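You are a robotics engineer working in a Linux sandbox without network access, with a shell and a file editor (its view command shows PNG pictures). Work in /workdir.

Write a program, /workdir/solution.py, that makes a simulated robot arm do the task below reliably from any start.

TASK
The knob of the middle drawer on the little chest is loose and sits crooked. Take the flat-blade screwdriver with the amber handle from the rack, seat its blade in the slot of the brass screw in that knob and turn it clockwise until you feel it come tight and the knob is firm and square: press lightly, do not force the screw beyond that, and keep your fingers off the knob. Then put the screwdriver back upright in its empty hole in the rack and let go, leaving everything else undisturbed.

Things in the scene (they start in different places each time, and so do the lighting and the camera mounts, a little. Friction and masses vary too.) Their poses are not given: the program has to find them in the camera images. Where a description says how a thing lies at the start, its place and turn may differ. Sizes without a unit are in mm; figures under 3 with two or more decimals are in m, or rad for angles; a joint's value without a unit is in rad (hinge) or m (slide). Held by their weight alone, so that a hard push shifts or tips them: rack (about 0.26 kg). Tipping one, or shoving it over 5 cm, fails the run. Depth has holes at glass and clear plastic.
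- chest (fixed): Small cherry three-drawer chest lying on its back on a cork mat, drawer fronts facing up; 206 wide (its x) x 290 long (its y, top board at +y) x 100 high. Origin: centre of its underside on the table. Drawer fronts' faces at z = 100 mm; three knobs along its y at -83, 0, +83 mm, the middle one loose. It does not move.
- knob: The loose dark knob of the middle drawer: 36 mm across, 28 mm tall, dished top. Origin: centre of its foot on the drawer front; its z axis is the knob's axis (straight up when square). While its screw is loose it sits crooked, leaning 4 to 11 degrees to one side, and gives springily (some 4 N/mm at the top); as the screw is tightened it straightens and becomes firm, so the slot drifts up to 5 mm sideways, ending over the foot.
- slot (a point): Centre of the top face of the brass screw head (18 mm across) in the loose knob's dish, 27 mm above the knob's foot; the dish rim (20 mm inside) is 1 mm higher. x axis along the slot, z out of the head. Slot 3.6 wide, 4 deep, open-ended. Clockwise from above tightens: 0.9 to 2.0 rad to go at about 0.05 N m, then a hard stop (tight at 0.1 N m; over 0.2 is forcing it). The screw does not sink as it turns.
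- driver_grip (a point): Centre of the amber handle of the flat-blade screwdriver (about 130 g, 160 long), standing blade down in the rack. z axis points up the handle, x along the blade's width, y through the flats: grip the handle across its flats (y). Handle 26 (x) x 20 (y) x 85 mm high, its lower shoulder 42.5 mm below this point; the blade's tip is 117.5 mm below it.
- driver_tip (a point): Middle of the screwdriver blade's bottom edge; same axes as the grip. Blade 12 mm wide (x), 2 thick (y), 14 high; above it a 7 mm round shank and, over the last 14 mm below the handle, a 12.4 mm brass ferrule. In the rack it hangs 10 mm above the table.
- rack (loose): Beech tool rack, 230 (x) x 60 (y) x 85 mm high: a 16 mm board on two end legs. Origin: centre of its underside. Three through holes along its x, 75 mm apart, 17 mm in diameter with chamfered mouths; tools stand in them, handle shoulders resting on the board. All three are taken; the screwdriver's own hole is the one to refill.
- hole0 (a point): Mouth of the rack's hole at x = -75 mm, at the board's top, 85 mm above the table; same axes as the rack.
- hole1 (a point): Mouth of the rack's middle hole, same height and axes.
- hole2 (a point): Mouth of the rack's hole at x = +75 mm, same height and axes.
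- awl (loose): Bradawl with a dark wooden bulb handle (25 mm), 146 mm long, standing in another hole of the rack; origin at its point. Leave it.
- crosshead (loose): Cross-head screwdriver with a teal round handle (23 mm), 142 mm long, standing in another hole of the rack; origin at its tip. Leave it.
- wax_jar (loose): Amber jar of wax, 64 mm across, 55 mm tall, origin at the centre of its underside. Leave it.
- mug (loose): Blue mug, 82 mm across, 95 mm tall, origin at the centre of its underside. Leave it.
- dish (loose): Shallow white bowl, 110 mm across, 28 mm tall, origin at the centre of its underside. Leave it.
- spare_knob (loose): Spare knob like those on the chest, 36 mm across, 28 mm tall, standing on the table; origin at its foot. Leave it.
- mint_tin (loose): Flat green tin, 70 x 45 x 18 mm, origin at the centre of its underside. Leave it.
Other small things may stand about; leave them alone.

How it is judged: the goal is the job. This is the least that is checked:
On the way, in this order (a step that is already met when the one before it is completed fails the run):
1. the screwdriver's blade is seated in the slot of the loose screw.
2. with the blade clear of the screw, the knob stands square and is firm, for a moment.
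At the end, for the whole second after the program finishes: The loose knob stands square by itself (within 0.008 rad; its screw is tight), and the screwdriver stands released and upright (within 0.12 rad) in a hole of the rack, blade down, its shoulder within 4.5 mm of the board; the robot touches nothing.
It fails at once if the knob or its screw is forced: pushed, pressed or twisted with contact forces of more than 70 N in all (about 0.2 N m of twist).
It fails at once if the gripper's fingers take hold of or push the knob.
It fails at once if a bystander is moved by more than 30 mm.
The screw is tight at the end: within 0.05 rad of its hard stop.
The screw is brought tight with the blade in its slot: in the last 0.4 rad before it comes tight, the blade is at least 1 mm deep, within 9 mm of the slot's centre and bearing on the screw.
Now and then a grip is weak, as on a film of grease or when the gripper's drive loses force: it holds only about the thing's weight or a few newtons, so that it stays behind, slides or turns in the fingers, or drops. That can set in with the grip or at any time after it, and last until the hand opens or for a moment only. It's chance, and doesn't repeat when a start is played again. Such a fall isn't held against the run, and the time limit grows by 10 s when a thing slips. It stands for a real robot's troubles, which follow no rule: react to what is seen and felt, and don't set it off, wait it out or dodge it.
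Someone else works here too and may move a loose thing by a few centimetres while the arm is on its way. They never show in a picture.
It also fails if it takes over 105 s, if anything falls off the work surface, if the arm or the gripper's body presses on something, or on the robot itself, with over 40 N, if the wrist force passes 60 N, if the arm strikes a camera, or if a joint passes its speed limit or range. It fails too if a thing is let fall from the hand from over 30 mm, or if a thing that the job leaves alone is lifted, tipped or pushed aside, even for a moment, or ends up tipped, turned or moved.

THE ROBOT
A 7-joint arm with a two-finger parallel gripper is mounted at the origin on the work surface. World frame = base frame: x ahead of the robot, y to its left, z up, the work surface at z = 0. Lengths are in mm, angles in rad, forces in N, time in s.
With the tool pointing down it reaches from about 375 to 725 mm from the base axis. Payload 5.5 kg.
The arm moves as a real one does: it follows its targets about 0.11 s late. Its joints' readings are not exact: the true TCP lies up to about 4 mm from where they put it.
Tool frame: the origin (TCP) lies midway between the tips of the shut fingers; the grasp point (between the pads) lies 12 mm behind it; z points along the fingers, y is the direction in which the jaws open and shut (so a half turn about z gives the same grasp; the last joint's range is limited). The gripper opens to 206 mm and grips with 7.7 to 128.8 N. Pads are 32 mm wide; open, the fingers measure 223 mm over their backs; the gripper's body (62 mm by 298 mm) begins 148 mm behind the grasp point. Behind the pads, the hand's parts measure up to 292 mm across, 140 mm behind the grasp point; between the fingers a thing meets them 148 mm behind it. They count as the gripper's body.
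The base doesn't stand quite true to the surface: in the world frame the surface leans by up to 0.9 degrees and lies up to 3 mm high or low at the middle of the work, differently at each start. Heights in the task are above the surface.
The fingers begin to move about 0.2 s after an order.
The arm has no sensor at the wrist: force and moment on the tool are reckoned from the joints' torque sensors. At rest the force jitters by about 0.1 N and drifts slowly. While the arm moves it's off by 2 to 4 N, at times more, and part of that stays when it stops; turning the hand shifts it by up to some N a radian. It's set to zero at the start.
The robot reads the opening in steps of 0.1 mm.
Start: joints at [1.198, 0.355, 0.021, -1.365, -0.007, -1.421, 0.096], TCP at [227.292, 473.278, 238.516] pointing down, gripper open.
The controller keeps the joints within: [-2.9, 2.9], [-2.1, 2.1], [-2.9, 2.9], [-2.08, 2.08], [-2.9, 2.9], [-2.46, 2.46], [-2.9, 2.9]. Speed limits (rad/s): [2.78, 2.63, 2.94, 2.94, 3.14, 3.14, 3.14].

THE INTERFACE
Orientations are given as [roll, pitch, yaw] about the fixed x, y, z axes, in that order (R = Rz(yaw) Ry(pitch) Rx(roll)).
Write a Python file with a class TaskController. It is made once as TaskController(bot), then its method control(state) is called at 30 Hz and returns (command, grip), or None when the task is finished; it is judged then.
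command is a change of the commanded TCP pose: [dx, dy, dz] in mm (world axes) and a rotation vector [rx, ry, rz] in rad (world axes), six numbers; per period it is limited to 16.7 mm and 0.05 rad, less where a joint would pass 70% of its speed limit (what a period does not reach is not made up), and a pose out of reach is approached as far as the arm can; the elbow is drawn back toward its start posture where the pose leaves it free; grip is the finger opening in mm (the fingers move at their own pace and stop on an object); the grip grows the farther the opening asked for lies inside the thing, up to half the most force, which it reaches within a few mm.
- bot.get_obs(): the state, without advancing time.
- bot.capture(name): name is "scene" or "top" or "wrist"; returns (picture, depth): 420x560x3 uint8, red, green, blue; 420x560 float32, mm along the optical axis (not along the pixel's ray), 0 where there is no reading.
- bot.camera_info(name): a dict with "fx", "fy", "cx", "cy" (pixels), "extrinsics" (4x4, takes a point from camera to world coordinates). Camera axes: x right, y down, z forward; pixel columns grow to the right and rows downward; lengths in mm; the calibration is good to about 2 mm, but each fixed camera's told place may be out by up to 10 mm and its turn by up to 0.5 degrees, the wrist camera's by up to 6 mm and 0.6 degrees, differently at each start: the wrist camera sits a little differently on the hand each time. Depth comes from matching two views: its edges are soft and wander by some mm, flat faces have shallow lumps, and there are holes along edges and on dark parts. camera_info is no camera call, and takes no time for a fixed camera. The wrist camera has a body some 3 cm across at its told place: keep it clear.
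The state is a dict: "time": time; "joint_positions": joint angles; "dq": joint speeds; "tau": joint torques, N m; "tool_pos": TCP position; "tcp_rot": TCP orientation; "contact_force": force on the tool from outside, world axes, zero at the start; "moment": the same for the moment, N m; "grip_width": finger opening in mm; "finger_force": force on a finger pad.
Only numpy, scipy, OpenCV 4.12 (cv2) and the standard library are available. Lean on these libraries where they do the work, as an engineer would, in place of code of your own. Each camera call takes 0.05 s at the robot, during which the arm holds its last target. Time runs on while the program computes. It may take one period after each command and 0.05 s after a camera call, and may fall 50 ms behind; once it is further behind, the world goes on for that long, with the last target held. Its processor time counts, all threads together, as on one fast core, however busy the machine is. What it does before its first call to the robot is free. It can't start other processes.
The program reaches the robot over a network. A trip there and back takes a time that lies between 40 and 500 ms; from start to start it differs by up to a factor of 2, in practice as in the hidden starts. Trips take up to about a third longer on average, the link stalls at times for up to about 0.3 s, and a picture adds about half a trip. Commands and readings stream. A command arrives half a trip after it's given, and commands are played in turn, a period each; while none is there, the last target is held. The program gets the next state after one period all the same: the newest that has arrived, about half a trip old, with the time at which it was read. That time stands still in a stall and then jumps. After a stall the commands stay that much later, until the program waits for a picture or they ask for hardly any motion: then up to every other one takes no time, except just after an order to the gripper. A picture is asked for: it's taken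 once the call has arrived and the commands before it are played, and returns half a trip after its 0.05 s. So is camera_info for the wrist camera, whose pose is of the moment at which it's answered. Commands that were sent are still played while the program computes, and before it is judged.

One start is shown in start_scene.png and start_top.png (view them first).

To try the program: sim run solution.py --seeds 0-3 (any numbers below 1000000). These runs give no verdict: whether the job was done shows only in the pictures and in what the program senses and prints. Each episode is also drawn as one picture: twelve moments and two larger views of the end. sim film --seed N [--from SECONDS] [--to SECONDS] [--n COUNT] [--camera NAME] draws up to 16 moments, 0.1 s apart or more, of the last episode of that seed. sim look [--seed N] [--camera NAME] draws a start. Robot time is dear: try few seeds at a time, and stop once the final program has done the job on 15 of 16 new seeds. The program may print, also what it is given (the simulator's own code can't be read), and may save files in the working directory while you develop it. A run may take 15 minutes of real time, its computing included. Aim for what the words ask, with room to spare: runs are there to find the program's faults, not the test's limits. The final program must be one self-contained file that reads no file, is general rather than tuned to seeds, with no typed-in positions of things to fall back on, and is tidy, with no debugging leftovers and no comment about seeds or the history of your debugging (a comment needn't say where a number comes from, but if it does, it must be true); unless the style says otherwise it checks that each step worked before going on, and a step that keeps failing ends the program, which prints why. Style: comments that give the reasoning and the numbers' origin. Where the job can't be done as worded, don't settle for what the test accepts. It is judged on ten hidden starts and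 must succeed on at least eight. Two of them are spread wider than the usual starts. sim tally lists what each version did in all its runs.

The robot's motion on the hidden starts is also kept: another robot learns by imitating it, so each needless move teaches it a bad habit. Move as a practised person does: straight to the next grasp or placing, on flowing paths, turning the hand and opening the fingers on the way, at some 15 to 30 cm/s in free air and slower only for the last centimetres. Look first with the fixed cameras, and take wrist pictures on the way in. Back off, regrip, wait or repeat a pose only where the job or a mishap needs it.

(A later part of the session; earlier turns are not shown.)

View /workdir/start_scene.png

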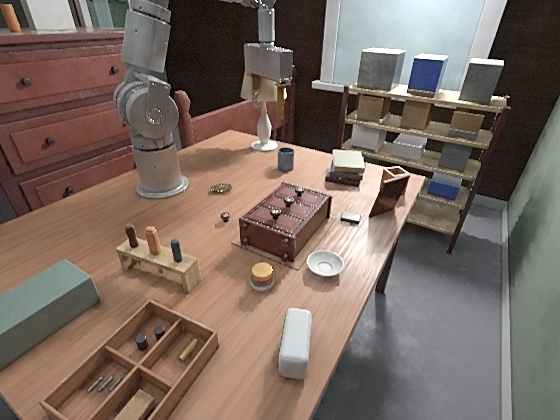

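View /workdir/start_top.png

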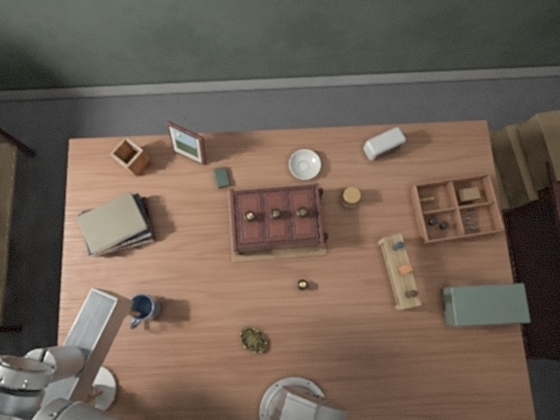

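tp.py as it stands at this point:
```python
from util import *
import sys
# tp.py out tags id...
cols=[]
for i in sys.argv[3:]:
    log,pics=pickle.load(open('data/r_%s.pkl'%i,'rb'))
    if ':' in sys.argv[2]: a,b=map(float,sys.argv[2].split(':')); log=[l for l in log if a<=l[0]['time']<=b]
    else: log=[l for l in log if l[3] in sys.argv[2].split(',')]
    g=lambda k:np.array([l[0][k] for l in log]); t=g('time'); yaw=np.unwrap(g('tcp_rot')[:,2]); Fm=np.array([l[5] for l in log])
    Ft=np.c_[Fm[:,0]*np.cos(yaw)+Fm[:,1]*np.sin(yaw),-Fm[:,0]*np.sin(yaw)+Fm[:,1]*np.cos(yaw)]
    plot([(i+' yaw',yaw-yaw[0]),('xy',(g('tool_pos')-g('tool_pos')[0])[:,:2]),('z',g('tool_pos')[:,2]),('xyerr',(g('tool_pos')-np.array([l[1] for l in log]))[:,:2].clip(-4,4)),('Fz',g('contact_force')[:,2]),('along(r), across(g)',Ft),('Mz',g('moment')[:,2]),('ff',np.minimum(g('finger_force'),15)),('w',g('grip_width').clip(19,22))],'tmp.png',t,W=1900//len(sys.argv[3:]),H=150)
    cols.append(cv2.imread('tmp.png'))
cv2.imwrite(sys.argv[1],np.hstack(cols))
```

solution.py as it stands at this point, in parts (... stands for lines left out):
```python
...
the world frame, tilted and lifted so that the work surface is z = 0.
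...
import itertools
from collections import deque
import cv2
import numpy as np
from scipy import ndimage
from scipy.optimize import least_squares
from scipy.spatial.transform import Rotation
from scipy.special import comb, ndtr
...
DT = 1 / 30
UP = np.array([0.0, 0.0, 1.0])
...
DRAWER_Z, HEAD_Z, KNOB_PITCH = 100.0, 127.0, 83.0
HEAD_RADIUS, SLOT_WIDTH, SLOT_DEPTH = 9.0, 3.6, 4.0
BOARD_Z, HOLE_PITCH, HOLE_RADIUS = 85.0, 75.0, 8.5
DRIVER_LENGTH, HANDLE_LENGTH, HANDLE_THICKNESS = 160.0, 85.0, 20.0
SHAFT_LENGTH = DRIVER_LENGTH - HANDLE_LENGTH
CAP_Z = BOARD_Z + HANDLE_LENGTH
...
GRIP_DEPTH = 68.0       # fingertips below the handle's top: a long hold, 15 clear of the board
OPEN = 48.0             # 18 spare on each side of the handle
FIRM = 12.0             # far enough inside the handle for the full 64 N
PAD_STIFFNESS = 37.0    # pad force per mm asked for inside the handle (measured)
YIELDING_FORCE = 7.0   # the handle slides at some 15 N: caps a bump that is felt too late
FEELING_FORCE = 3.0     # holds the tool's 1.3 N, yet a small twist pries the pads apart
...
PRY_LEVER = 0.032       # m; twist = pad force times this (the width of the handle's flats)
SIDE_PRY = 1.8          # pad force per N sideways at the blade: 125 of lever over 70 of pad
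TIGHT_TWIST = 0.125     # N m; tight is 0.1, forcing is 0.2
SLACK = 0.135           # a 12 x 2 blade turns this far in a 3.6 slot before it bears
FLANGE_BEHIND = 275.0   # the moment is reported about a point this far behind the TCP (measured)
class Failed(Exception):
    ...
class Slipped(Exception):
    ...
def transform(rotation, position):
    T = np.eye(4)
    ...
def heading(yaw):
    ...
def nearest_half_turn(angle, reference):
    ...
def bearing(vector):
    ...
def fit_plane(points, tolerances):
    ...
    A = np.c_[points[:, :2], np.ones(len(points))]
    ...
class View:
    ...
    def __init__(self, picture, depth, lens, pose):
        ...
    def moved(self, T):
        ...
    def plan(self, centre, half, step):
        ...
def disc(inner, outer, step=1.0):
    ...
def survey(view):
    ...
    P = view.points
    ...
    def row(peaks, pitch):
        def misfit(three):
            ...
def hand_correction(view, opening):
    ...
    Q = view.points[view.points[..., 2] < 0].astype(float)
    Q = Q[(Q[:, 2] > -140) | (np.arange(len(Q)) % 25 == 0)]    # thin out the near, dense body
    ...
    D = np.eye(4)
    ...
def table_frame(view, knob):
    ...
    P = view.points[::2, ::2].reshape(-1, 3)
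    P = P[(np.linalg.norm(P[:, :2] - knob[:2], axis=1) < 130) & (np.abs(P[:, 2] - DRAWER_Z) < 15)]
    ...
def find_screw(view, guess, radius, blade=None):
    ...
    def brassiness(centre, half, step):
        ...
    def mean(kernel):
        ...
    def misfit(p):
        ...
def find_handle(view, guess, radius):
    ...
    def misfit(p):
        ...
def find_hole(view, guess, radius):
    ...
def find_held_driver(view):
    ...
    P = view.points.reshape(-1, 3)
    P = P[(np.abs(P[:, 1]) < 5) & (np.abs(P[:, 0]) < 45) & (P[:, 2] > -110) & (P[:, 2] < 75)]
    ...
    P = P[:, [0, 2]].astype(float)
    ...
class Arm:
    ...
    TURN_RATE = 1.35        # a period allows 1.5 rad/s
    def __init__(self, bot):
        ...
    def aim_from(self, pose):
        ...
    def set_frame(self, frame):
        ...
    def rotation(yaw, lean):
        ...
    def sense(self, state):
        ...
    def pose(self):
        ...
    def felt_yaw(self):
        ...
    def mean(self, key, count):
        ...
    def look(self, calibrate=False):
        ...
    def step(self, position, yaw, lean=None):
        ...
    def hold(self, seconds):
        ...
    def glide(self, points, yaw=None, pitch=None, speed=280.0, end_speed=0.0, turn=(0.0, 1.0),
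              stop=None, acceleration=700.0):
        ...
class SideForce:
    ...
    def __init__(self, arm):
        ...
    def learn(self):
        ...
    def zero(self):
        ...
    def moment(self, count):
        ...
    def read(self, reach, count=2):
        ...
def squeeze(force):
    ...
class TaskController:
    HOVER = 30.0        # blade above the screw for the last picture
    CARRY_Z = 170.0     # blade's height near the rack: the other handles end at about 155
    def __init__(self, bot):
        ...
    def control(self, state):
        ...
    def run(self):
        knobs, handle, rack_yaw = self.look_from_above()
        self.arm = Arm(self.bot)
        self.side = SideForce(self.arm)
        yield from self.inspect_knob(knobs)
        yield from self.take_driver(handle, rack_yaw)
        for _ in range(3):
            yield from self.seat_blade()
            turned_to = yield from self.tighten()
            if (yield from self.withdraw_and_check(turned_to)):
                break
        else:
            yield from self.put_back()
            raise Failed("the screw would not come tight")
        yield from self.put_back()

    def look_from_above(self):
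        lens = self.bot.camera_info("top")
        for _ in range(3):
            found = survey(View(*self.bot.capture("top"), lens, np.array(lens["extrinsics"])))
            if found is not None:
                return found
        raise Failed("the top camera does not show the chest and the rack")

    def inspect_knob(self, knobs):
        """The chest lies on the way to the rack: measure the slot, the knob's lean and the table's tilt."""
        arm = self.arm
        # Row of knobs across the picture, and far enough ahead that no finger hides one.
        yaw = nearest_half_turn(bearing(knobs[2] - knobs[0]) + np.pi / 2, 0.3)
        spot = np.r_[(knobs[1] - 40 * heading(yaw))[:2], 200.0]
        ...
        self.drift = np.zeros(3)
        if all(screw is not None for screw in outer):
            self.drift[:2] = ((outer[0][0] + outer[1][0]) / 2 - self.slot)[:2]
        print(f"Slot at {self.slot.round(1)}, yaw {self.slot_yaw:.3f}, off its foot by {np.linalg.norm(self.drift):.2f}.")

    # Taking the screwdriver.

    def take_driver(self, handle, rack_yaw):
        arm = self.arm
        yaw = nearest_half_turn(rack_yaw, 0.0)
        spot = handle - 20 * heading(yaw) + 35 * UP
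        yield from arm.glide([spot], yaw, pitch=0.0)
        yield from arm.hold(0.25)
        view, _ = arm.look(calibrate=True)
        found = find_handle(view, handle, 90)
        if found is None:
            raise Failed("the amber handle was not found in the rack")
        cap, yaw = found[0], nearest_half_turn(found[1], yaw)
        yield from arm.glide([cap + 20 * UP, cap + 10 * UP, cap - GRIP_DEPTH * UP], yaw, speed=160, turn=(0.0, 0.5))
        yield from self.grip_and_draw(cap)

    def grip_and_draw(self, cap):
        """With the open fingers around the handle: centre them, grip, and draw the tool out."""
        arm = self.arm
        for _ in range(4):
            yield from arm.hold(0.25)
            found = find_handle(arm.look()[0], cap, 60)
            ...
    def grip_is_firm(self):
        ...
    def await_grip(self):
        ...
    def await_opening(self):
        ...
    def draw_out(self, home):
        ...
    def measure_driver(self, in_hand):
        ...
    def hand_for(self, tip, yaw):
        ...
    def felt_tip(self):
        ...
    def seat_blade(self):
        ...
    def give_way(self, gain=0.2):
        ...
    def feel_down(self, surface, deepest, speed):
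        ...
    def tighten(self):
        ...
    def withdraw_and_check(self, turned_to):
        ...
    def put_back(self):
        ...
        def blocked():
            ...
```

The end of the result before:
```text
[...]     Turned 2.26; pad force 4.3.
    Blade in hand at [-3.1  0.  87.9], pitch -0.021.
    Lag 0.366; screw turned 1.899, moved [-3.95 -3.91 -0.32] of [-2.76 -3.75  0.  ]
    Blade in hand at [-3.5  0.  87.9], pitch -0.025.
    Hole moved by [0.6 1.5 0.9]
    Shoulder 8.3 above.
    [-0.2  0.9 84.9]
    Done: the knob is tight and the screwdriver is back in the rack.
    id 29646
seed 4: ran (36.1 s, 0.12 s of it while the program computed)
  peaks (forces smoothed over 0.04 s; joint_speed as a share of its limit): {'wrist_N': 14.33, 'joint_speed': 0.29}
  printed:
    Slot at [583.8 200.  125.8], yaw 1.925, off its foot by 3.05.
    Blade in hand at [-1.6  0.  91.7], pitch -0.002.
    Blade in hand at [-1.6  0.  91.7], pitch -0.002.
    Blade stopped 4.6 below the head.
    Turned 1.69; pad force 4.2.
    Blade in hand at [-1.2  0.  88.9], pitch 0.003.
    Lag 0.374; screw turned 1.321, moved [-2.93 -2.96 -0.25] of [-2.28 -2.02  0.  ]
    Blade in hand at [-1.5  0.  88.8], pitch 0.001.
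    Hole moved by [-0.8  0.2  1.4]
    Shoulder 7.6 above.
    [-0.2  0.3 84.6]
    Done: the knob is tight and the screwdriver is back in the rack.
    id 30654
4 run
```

```bash
cd /workdir; sed -i "s/np.minimum(g('finger_force'),15)/np.minimum(g('finger_force'),9)/" tp.py; python3 tp.py w0.png feel_down,tighten,withdraw_and_check 31007 30235;  python3 tp.py w1.png feel_down,tighten,withdraw_and_check 29646 30654
```

View /workdir/w0.png

View /workdir/w1.png

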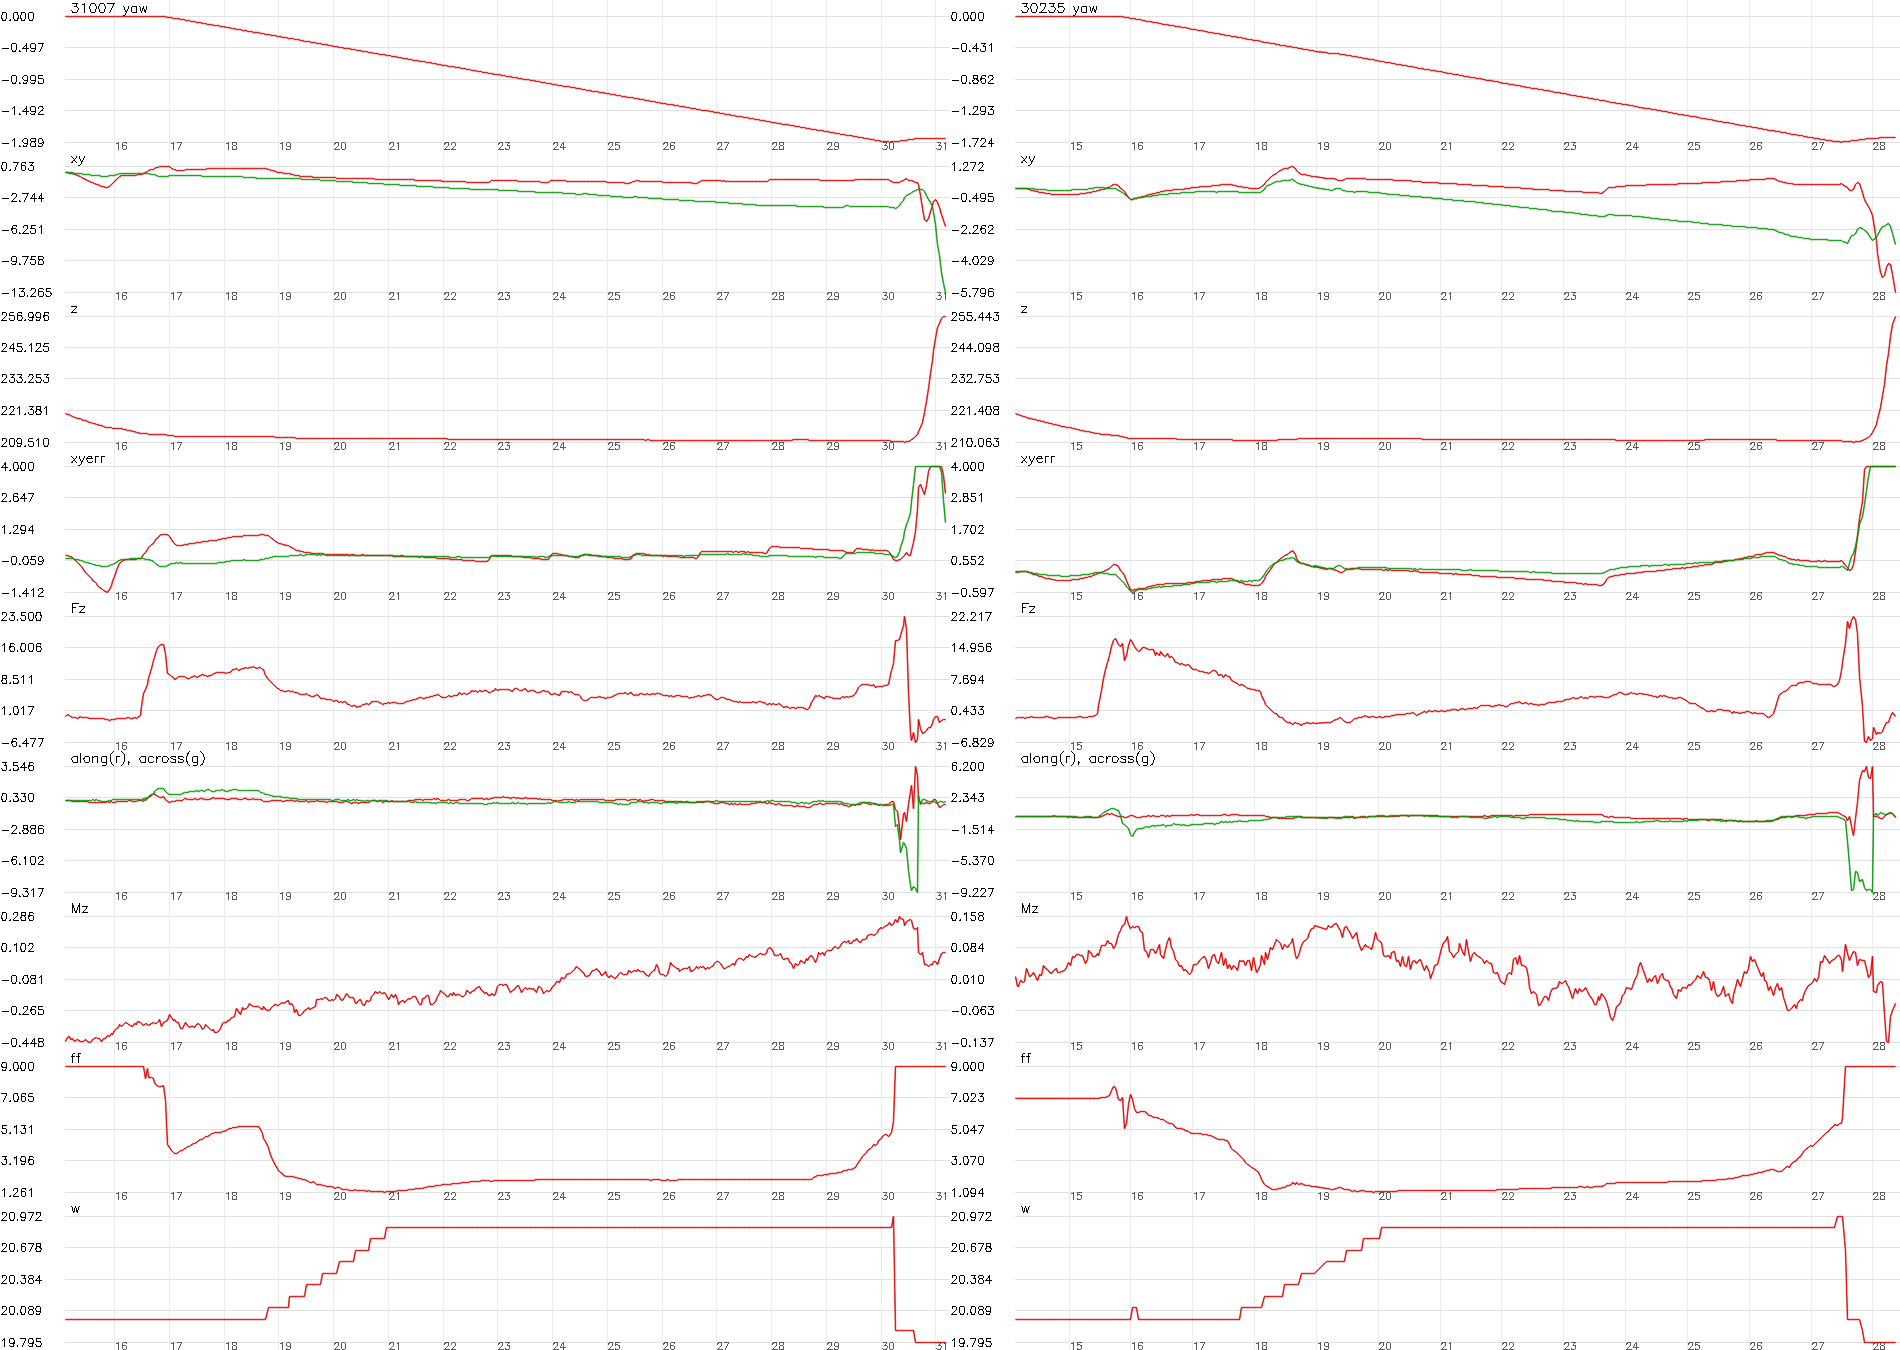

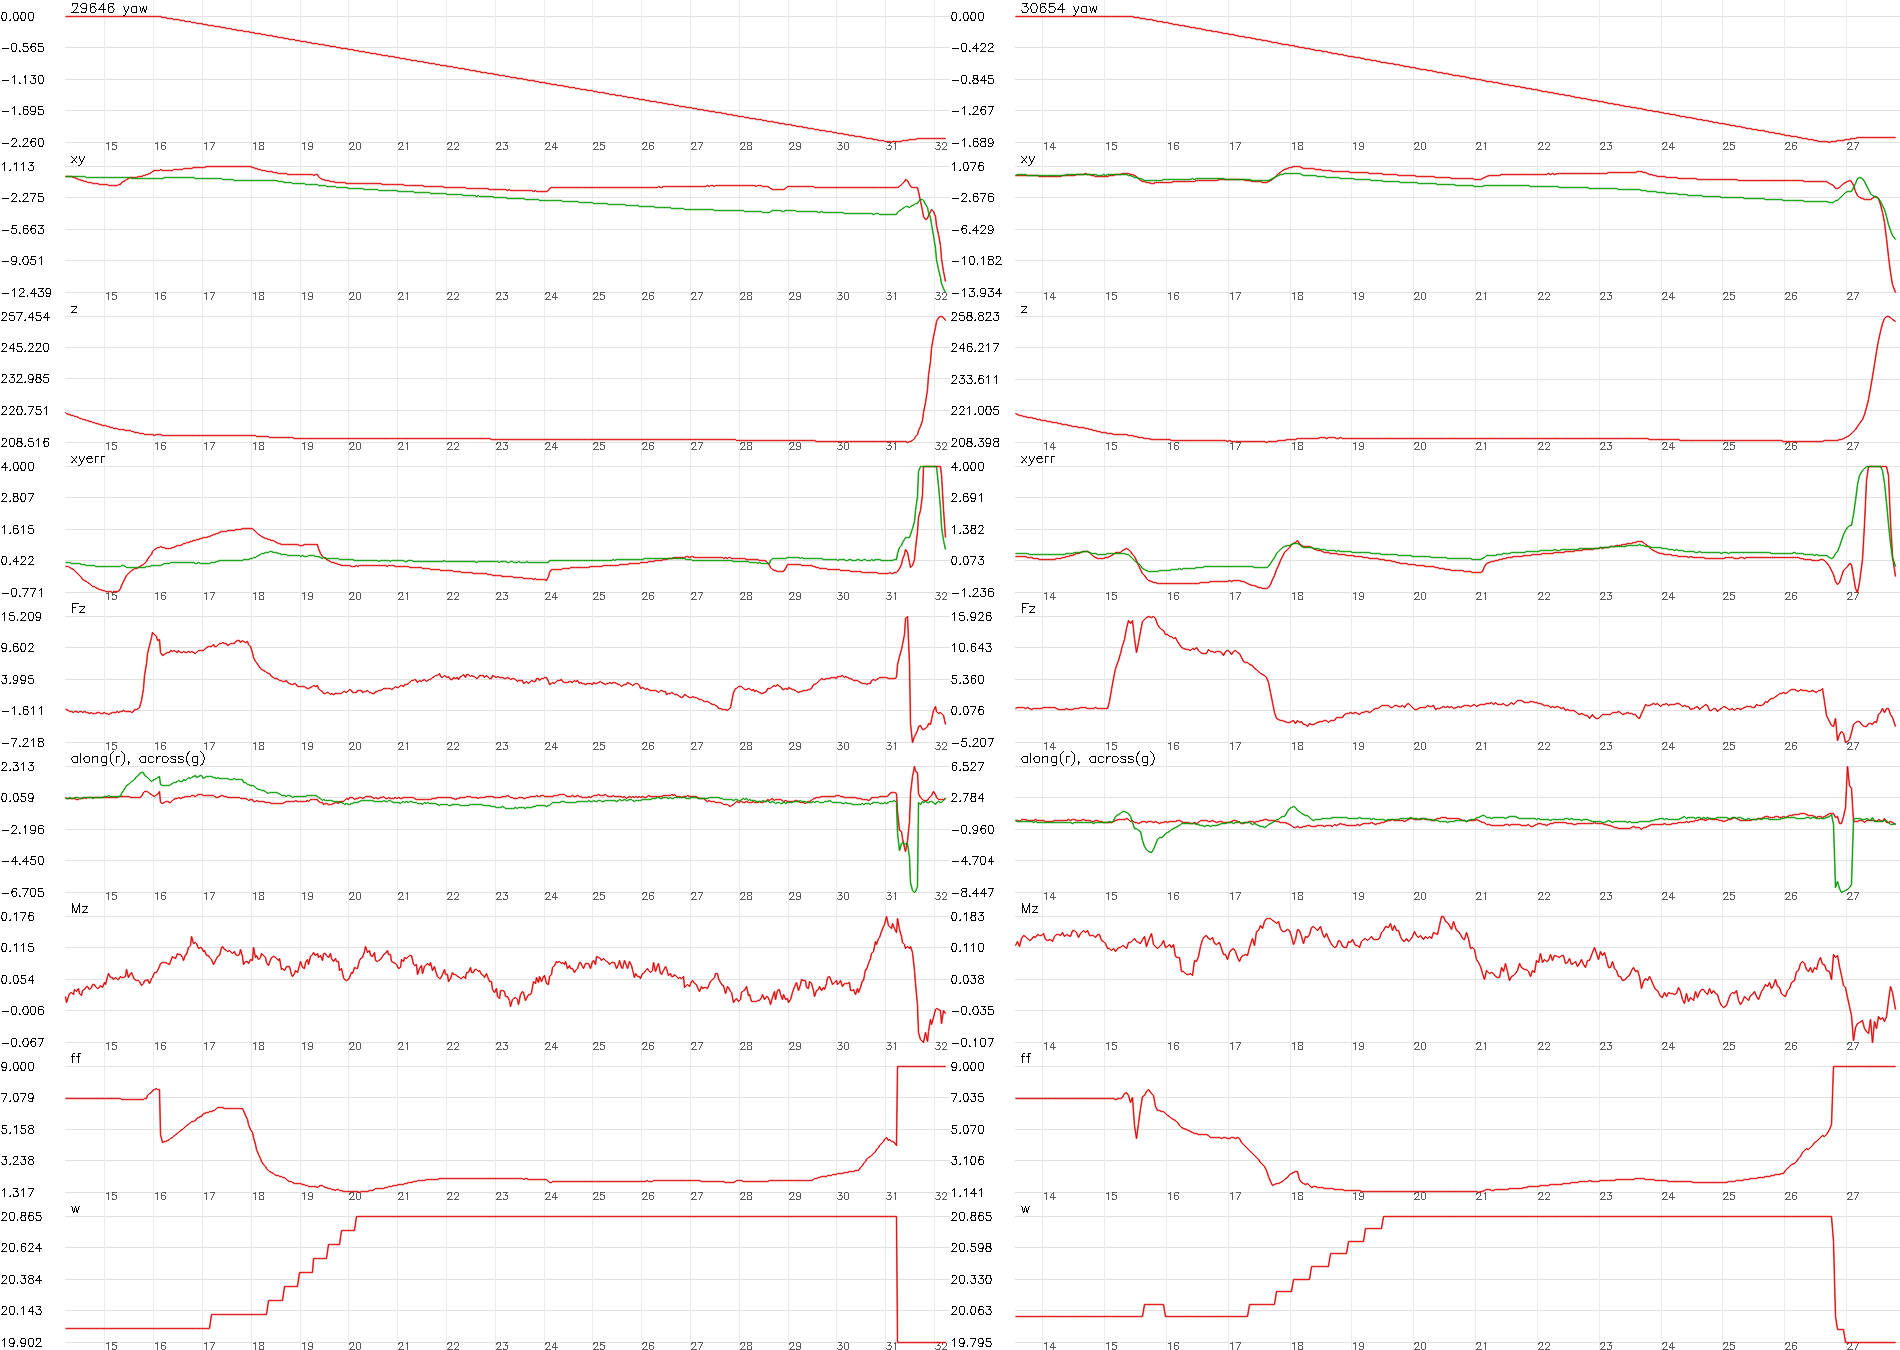

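```bash
cd /workdir; cat > t11.py <<'E'
from solution import *
import pickle,sys
np.set_printoptions(precision=2,suppress=True,linewidth=170)
for i in sys.argv[1:]:
    log,pics=pickle.load(open('data/r_%s.pkl'%i,'rb')); print(i)
    n,im,d,k,st,_,_=pics[0]; kn,h,ry=survey(View(im,d,k,k['extrinsics'])); print('  top',kn[1],h,ry)
    for n,im,d,k,st,T,X in pics[1:]:
        v=View(im,d,k,T)
        if n=='inspect_knob': print('  knob',find_screw(v,kn[1],35)[0]-kn[1])
        if n in('take_driver','grip_and_draw','draw_out','put_back'):
            r=find_handle(v,h,90); ho=find_hole(v,h,70)
            P=v.points; m=(np.abs(P[...,2]-150)<5)&(np.hypot(P[...,0]-h[0],P[...,1]-h[1])<190); m=ndimage.binary_opening(m,np.ones((7,7))); lab,c=ndimage.label(m)
            o=[P[lab==j].mean(0)[:2] for j in range(1,c+1) if (lab==j).sum()>150]
            print('  %-14s t=%.1f'%(n,st['time']),r and (r[0],round(r[1],2)),ho,'others',*o)
E
OMP_NUM_THREADS=1 python3 t11.py 31007 30235 29646 30654| sed 's/np.float64//g;s/array//g'; python3 tp.py w0.png grip_and_draw,await_grip,draw_out 31007 30235 29646 30654
```

View /workdir/w0.png

```text
31007
  top [456.46  82.77 127.  ] [ 553.91 -301.45  170.  ] -3.1191238482178827
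  knob [ 11.26 -15.43  -1.95]
  take_driver    t=5.4 (([ 561.27, -321.36,  168.18]), (2.93)) None others [ 635.35 -319.11] [ 487.7 -322.7]
  grip_and_draw  t=7.0 (([ 562.24, -323.66,  167.55]), (2.97)) None others [ 635.66 -321.81]
  draw_out       t=9.6 None [ 562.24 -322.     82.51] others [ 635.14 -322.1 ]
  put_back       t=34.0 None [ 563.01 -320.66   83.91] others [ 488.1  -323.59]
  put_back       t=38.6 (([ 562.49, -322.14,  169.47]), (0.93)) None others
30235
  top [502.1  220.98 127.  ] [ 436.77 -183.45  170.  ] 3.0262773731959163
  knob [-9.03 -7.42 -4.62]
  take_driver    t=5.2 (([ 432.94, -182.66,  170.13]), (2.93)) None others [ 574.89 -198.45]
  grip_and_draw  t=6.7 (([ 432.11, -183.68,  171.57]), (2.91)) None others
  draw_out       t=9.2 None [ 428.22 -180.42   84.49] others [ 574.36 -199.17]
  put_back       t=31.3 None [ 429.06 -180.14   84.8 ] others [ 574.77 -199.38]
  put_back       t=36.0 (([ 428.95, -179.27,  170.81]), (0.29)) None others [ 574.02 -199.93]
29646
  top [553.42  36.95 127.  ] [ 535.52 -271.08  170.  ] -2.9886767522388022
  knob [-1.16 10.48 -3.31]
  take_driver    t=5.1 (([ 540.96, -266.12,  170.56]), (0.01)) None others
  grip_and_draw  t=6.5 (([ 540.72, -266.59,  170.23]), (0.07)) None others
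  draw_out       t=9.1 None [ 538.93 -265.06   85.45] others
  put_back       t=34.6 None [ 541.21 -265.18   86.17] others
  put_back       t=39.0 (([ 541.06, -264.2 ,  171.08]), (0.65)) None others
30654
  top [582.22 200.93 127.  ] [ 518.74 -169.88  170.  ] -2.9814996043599584
  knob [ 2.1  -0.88 -3.72]
  take_driver    t=5.2 (([ 526.2 , -171.9 ,  169.69]), (0.06)) None others [ 598.49 -158.62]
  grip_and_draw  t=6.6 (([ 527.34, -171.88,  169.09]), (0.08)) None others [ 598.29 -158.94]
  draw_out       t=9.0 None [ 526.25 -171.22   84.9 ] others [ 596.95 -157.71]
  put_back       t=30.3 None [ 526.66 -171.71   85.43] others [ 598.78 -158.12]
  put_back       t=34.7 (([ 526.38, -171.4 ,  170.09]), (0.28)) None others [ 598.25 -158.49]
```

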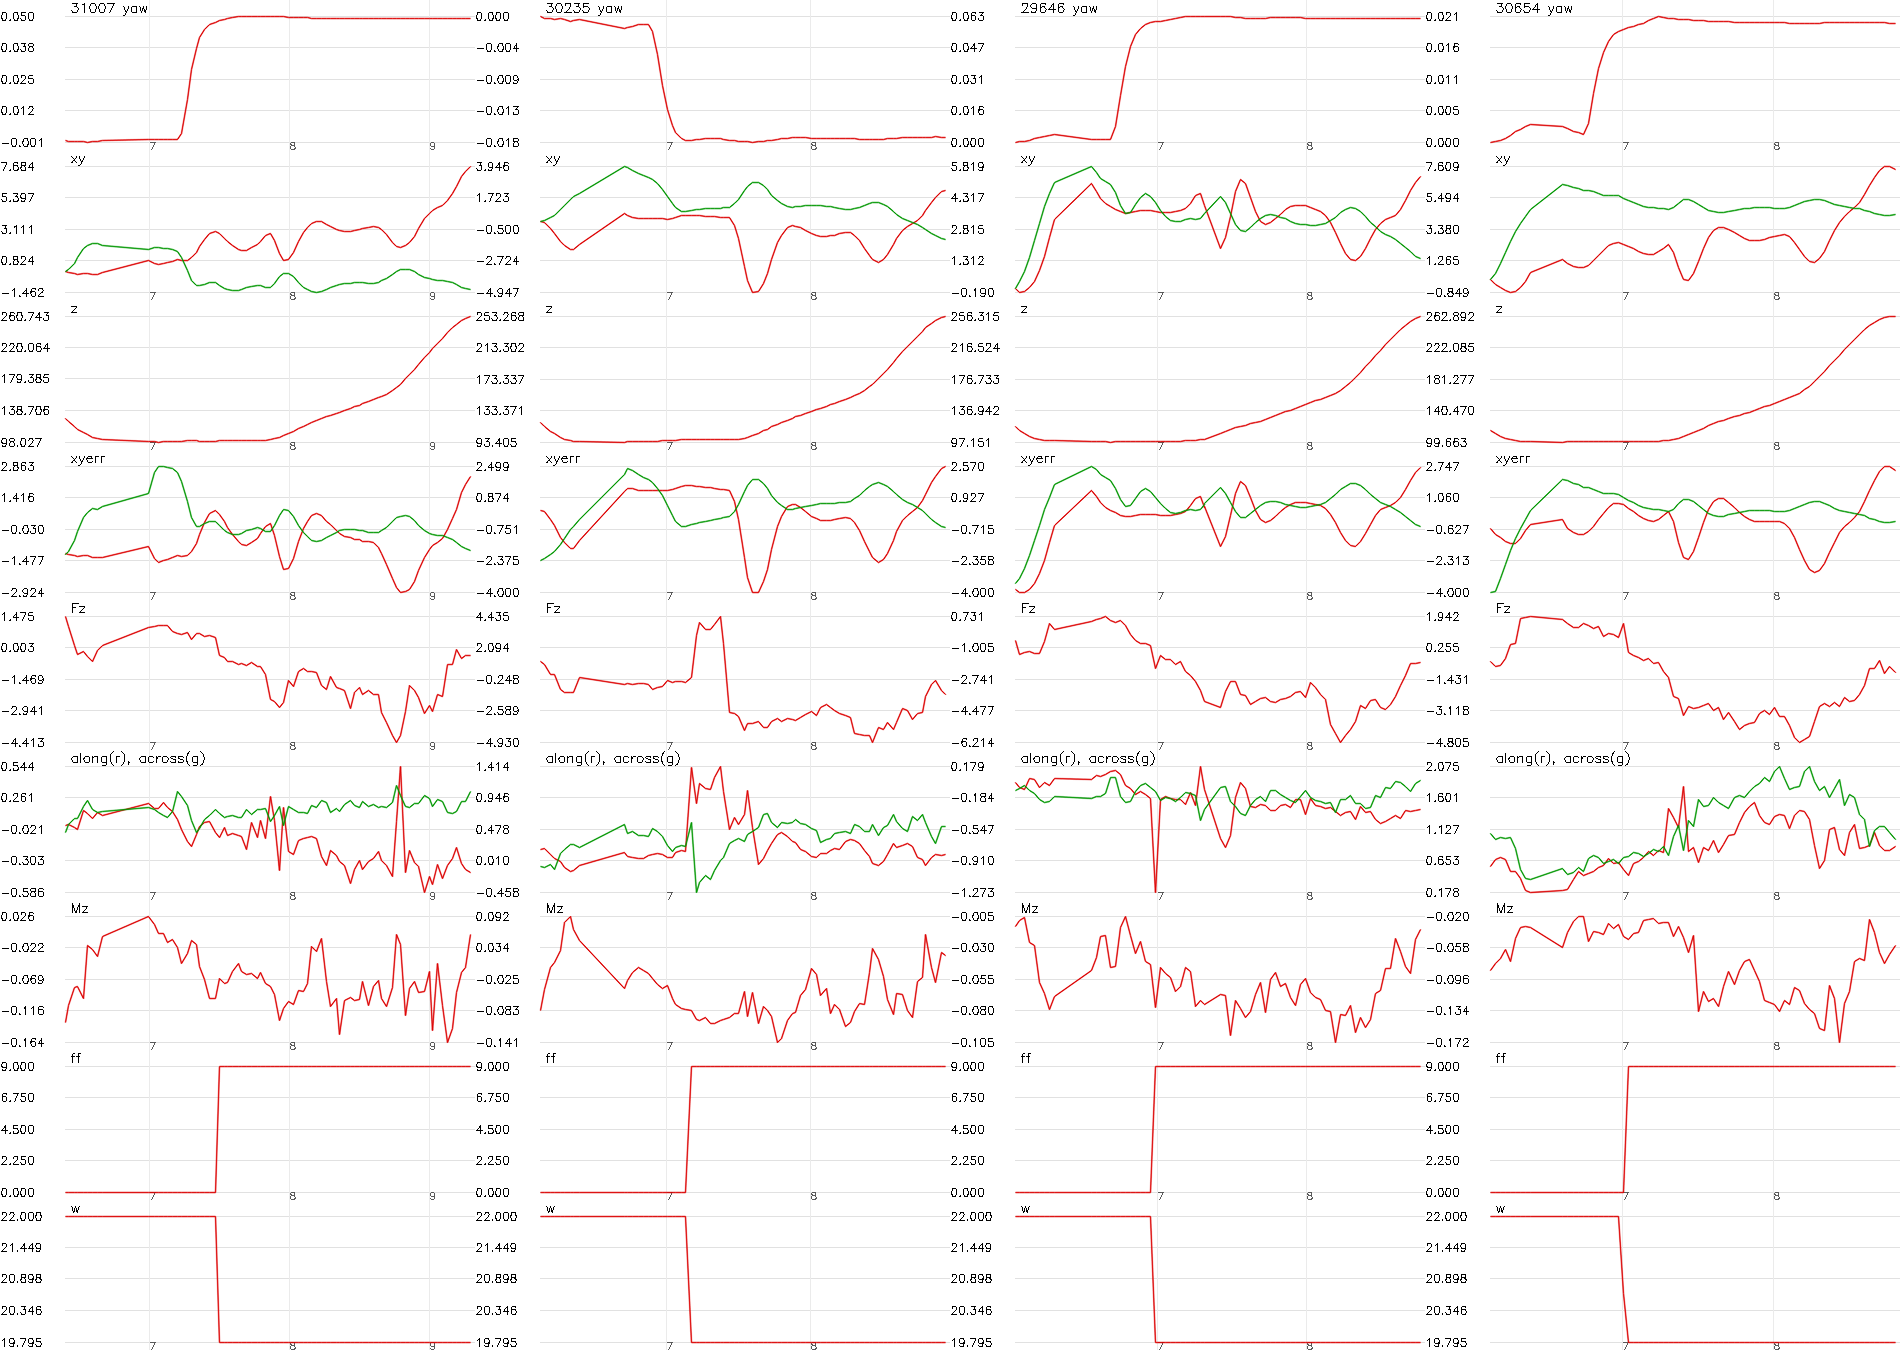

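```bash
cd /workdir; cat > t12.py <<'E'
from solution import *
import pickle,sys
np.set_printoptions(precision=2,suppress=True,linewidth=170)
rows=[]
for i in sys.argv[1:]:
    log,pics=pickle.load(open('data/r_%s.pkl'%i,'rb')); row=[]
    n,im,d,k,st,_,_=pics[0]; kn,h,ry=survey(View(im,d,k,k['extrinsics']))
    for n,im,d,k,st,T,X in pics[1:]:
        v=View(im,d,k,T)
        if n in('take_driver','draw_out','put_back'):
            r=find_handle(v,h,90); c=r[0]-[0,0,85] if r else find_hole(v,h,70)
            col,H,x,y=v.plan(c,200,.5); m=(np.abs(H-c[2])<3); m=ndimage.binary_opening(m,np.ones((7,7))); lab,_=ndimage.label(m); m=lab==1+np.argmax(np.bincount(lab.ravel())[1:])
            (cx,cy),(w,l),a=cv2.minAreaRect(np.c_[x[m],y[m]].astype(np.float32)); a=np.radians(a)+(np.pi/2 if l>w else 0)
            print(i,n,'size %.1f %.1f'%(max(w,l),min(w,l)),'along %.1f across %.1f'%(cx*np.cos(a)+cy*np.sin(a),-cx*np.sin(a)+cy*np.cos(a)), 'handle' if r else 'hole')
E
OMP_NUM_THREADS=1 python3 t12.py 31007 30235 29646 30654
```

```text
31007 take_driver size 227.4 58.1 along -0.2 across 0.7 handle
31007 draw_out size 141.4 57.3 along 40.6 across -0.8 hole
31007 put_back size 226.4 57.8 along -0.4 across -0.6 hole
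31007 put_back size 172.9 57.7 along 26.4 across 0.1 handle
30235 take_driver size 206.2 58.5 along -63.1 across -1.0 handle
30235 draw_out size 212.2 58.5 along -81.7 across 0.3 hole
30235 put_back size 227.7 58.7 along -74.0 across 0.8 hole
30235 put_back size 227.9 58.4 along -74.1 across 2.1 handle
29646 take_driver size 170.0 57.7 along -46.2 across 0.6 handle
29646 draw_out size 62.5 57.5 along 7.3 across -0.1 hole
29646 put_back size 175.4 56.8 along -51.2 across -1.0 hole
29646 put_back size 133.9 56.7 along -28.6 across -0.1 handle
30654 take_driver size 190.3 57.8 along 55.6 across -0.4 handle
30654 draw_out size 210.8 58.1 along 80.9 across 1.2 hole
30654 put_back size 217.8 57.4 along 75.5 across -1.2 hole
30654 put_back size 219.1 57.8 along 70.3 across -0.7 handle
```

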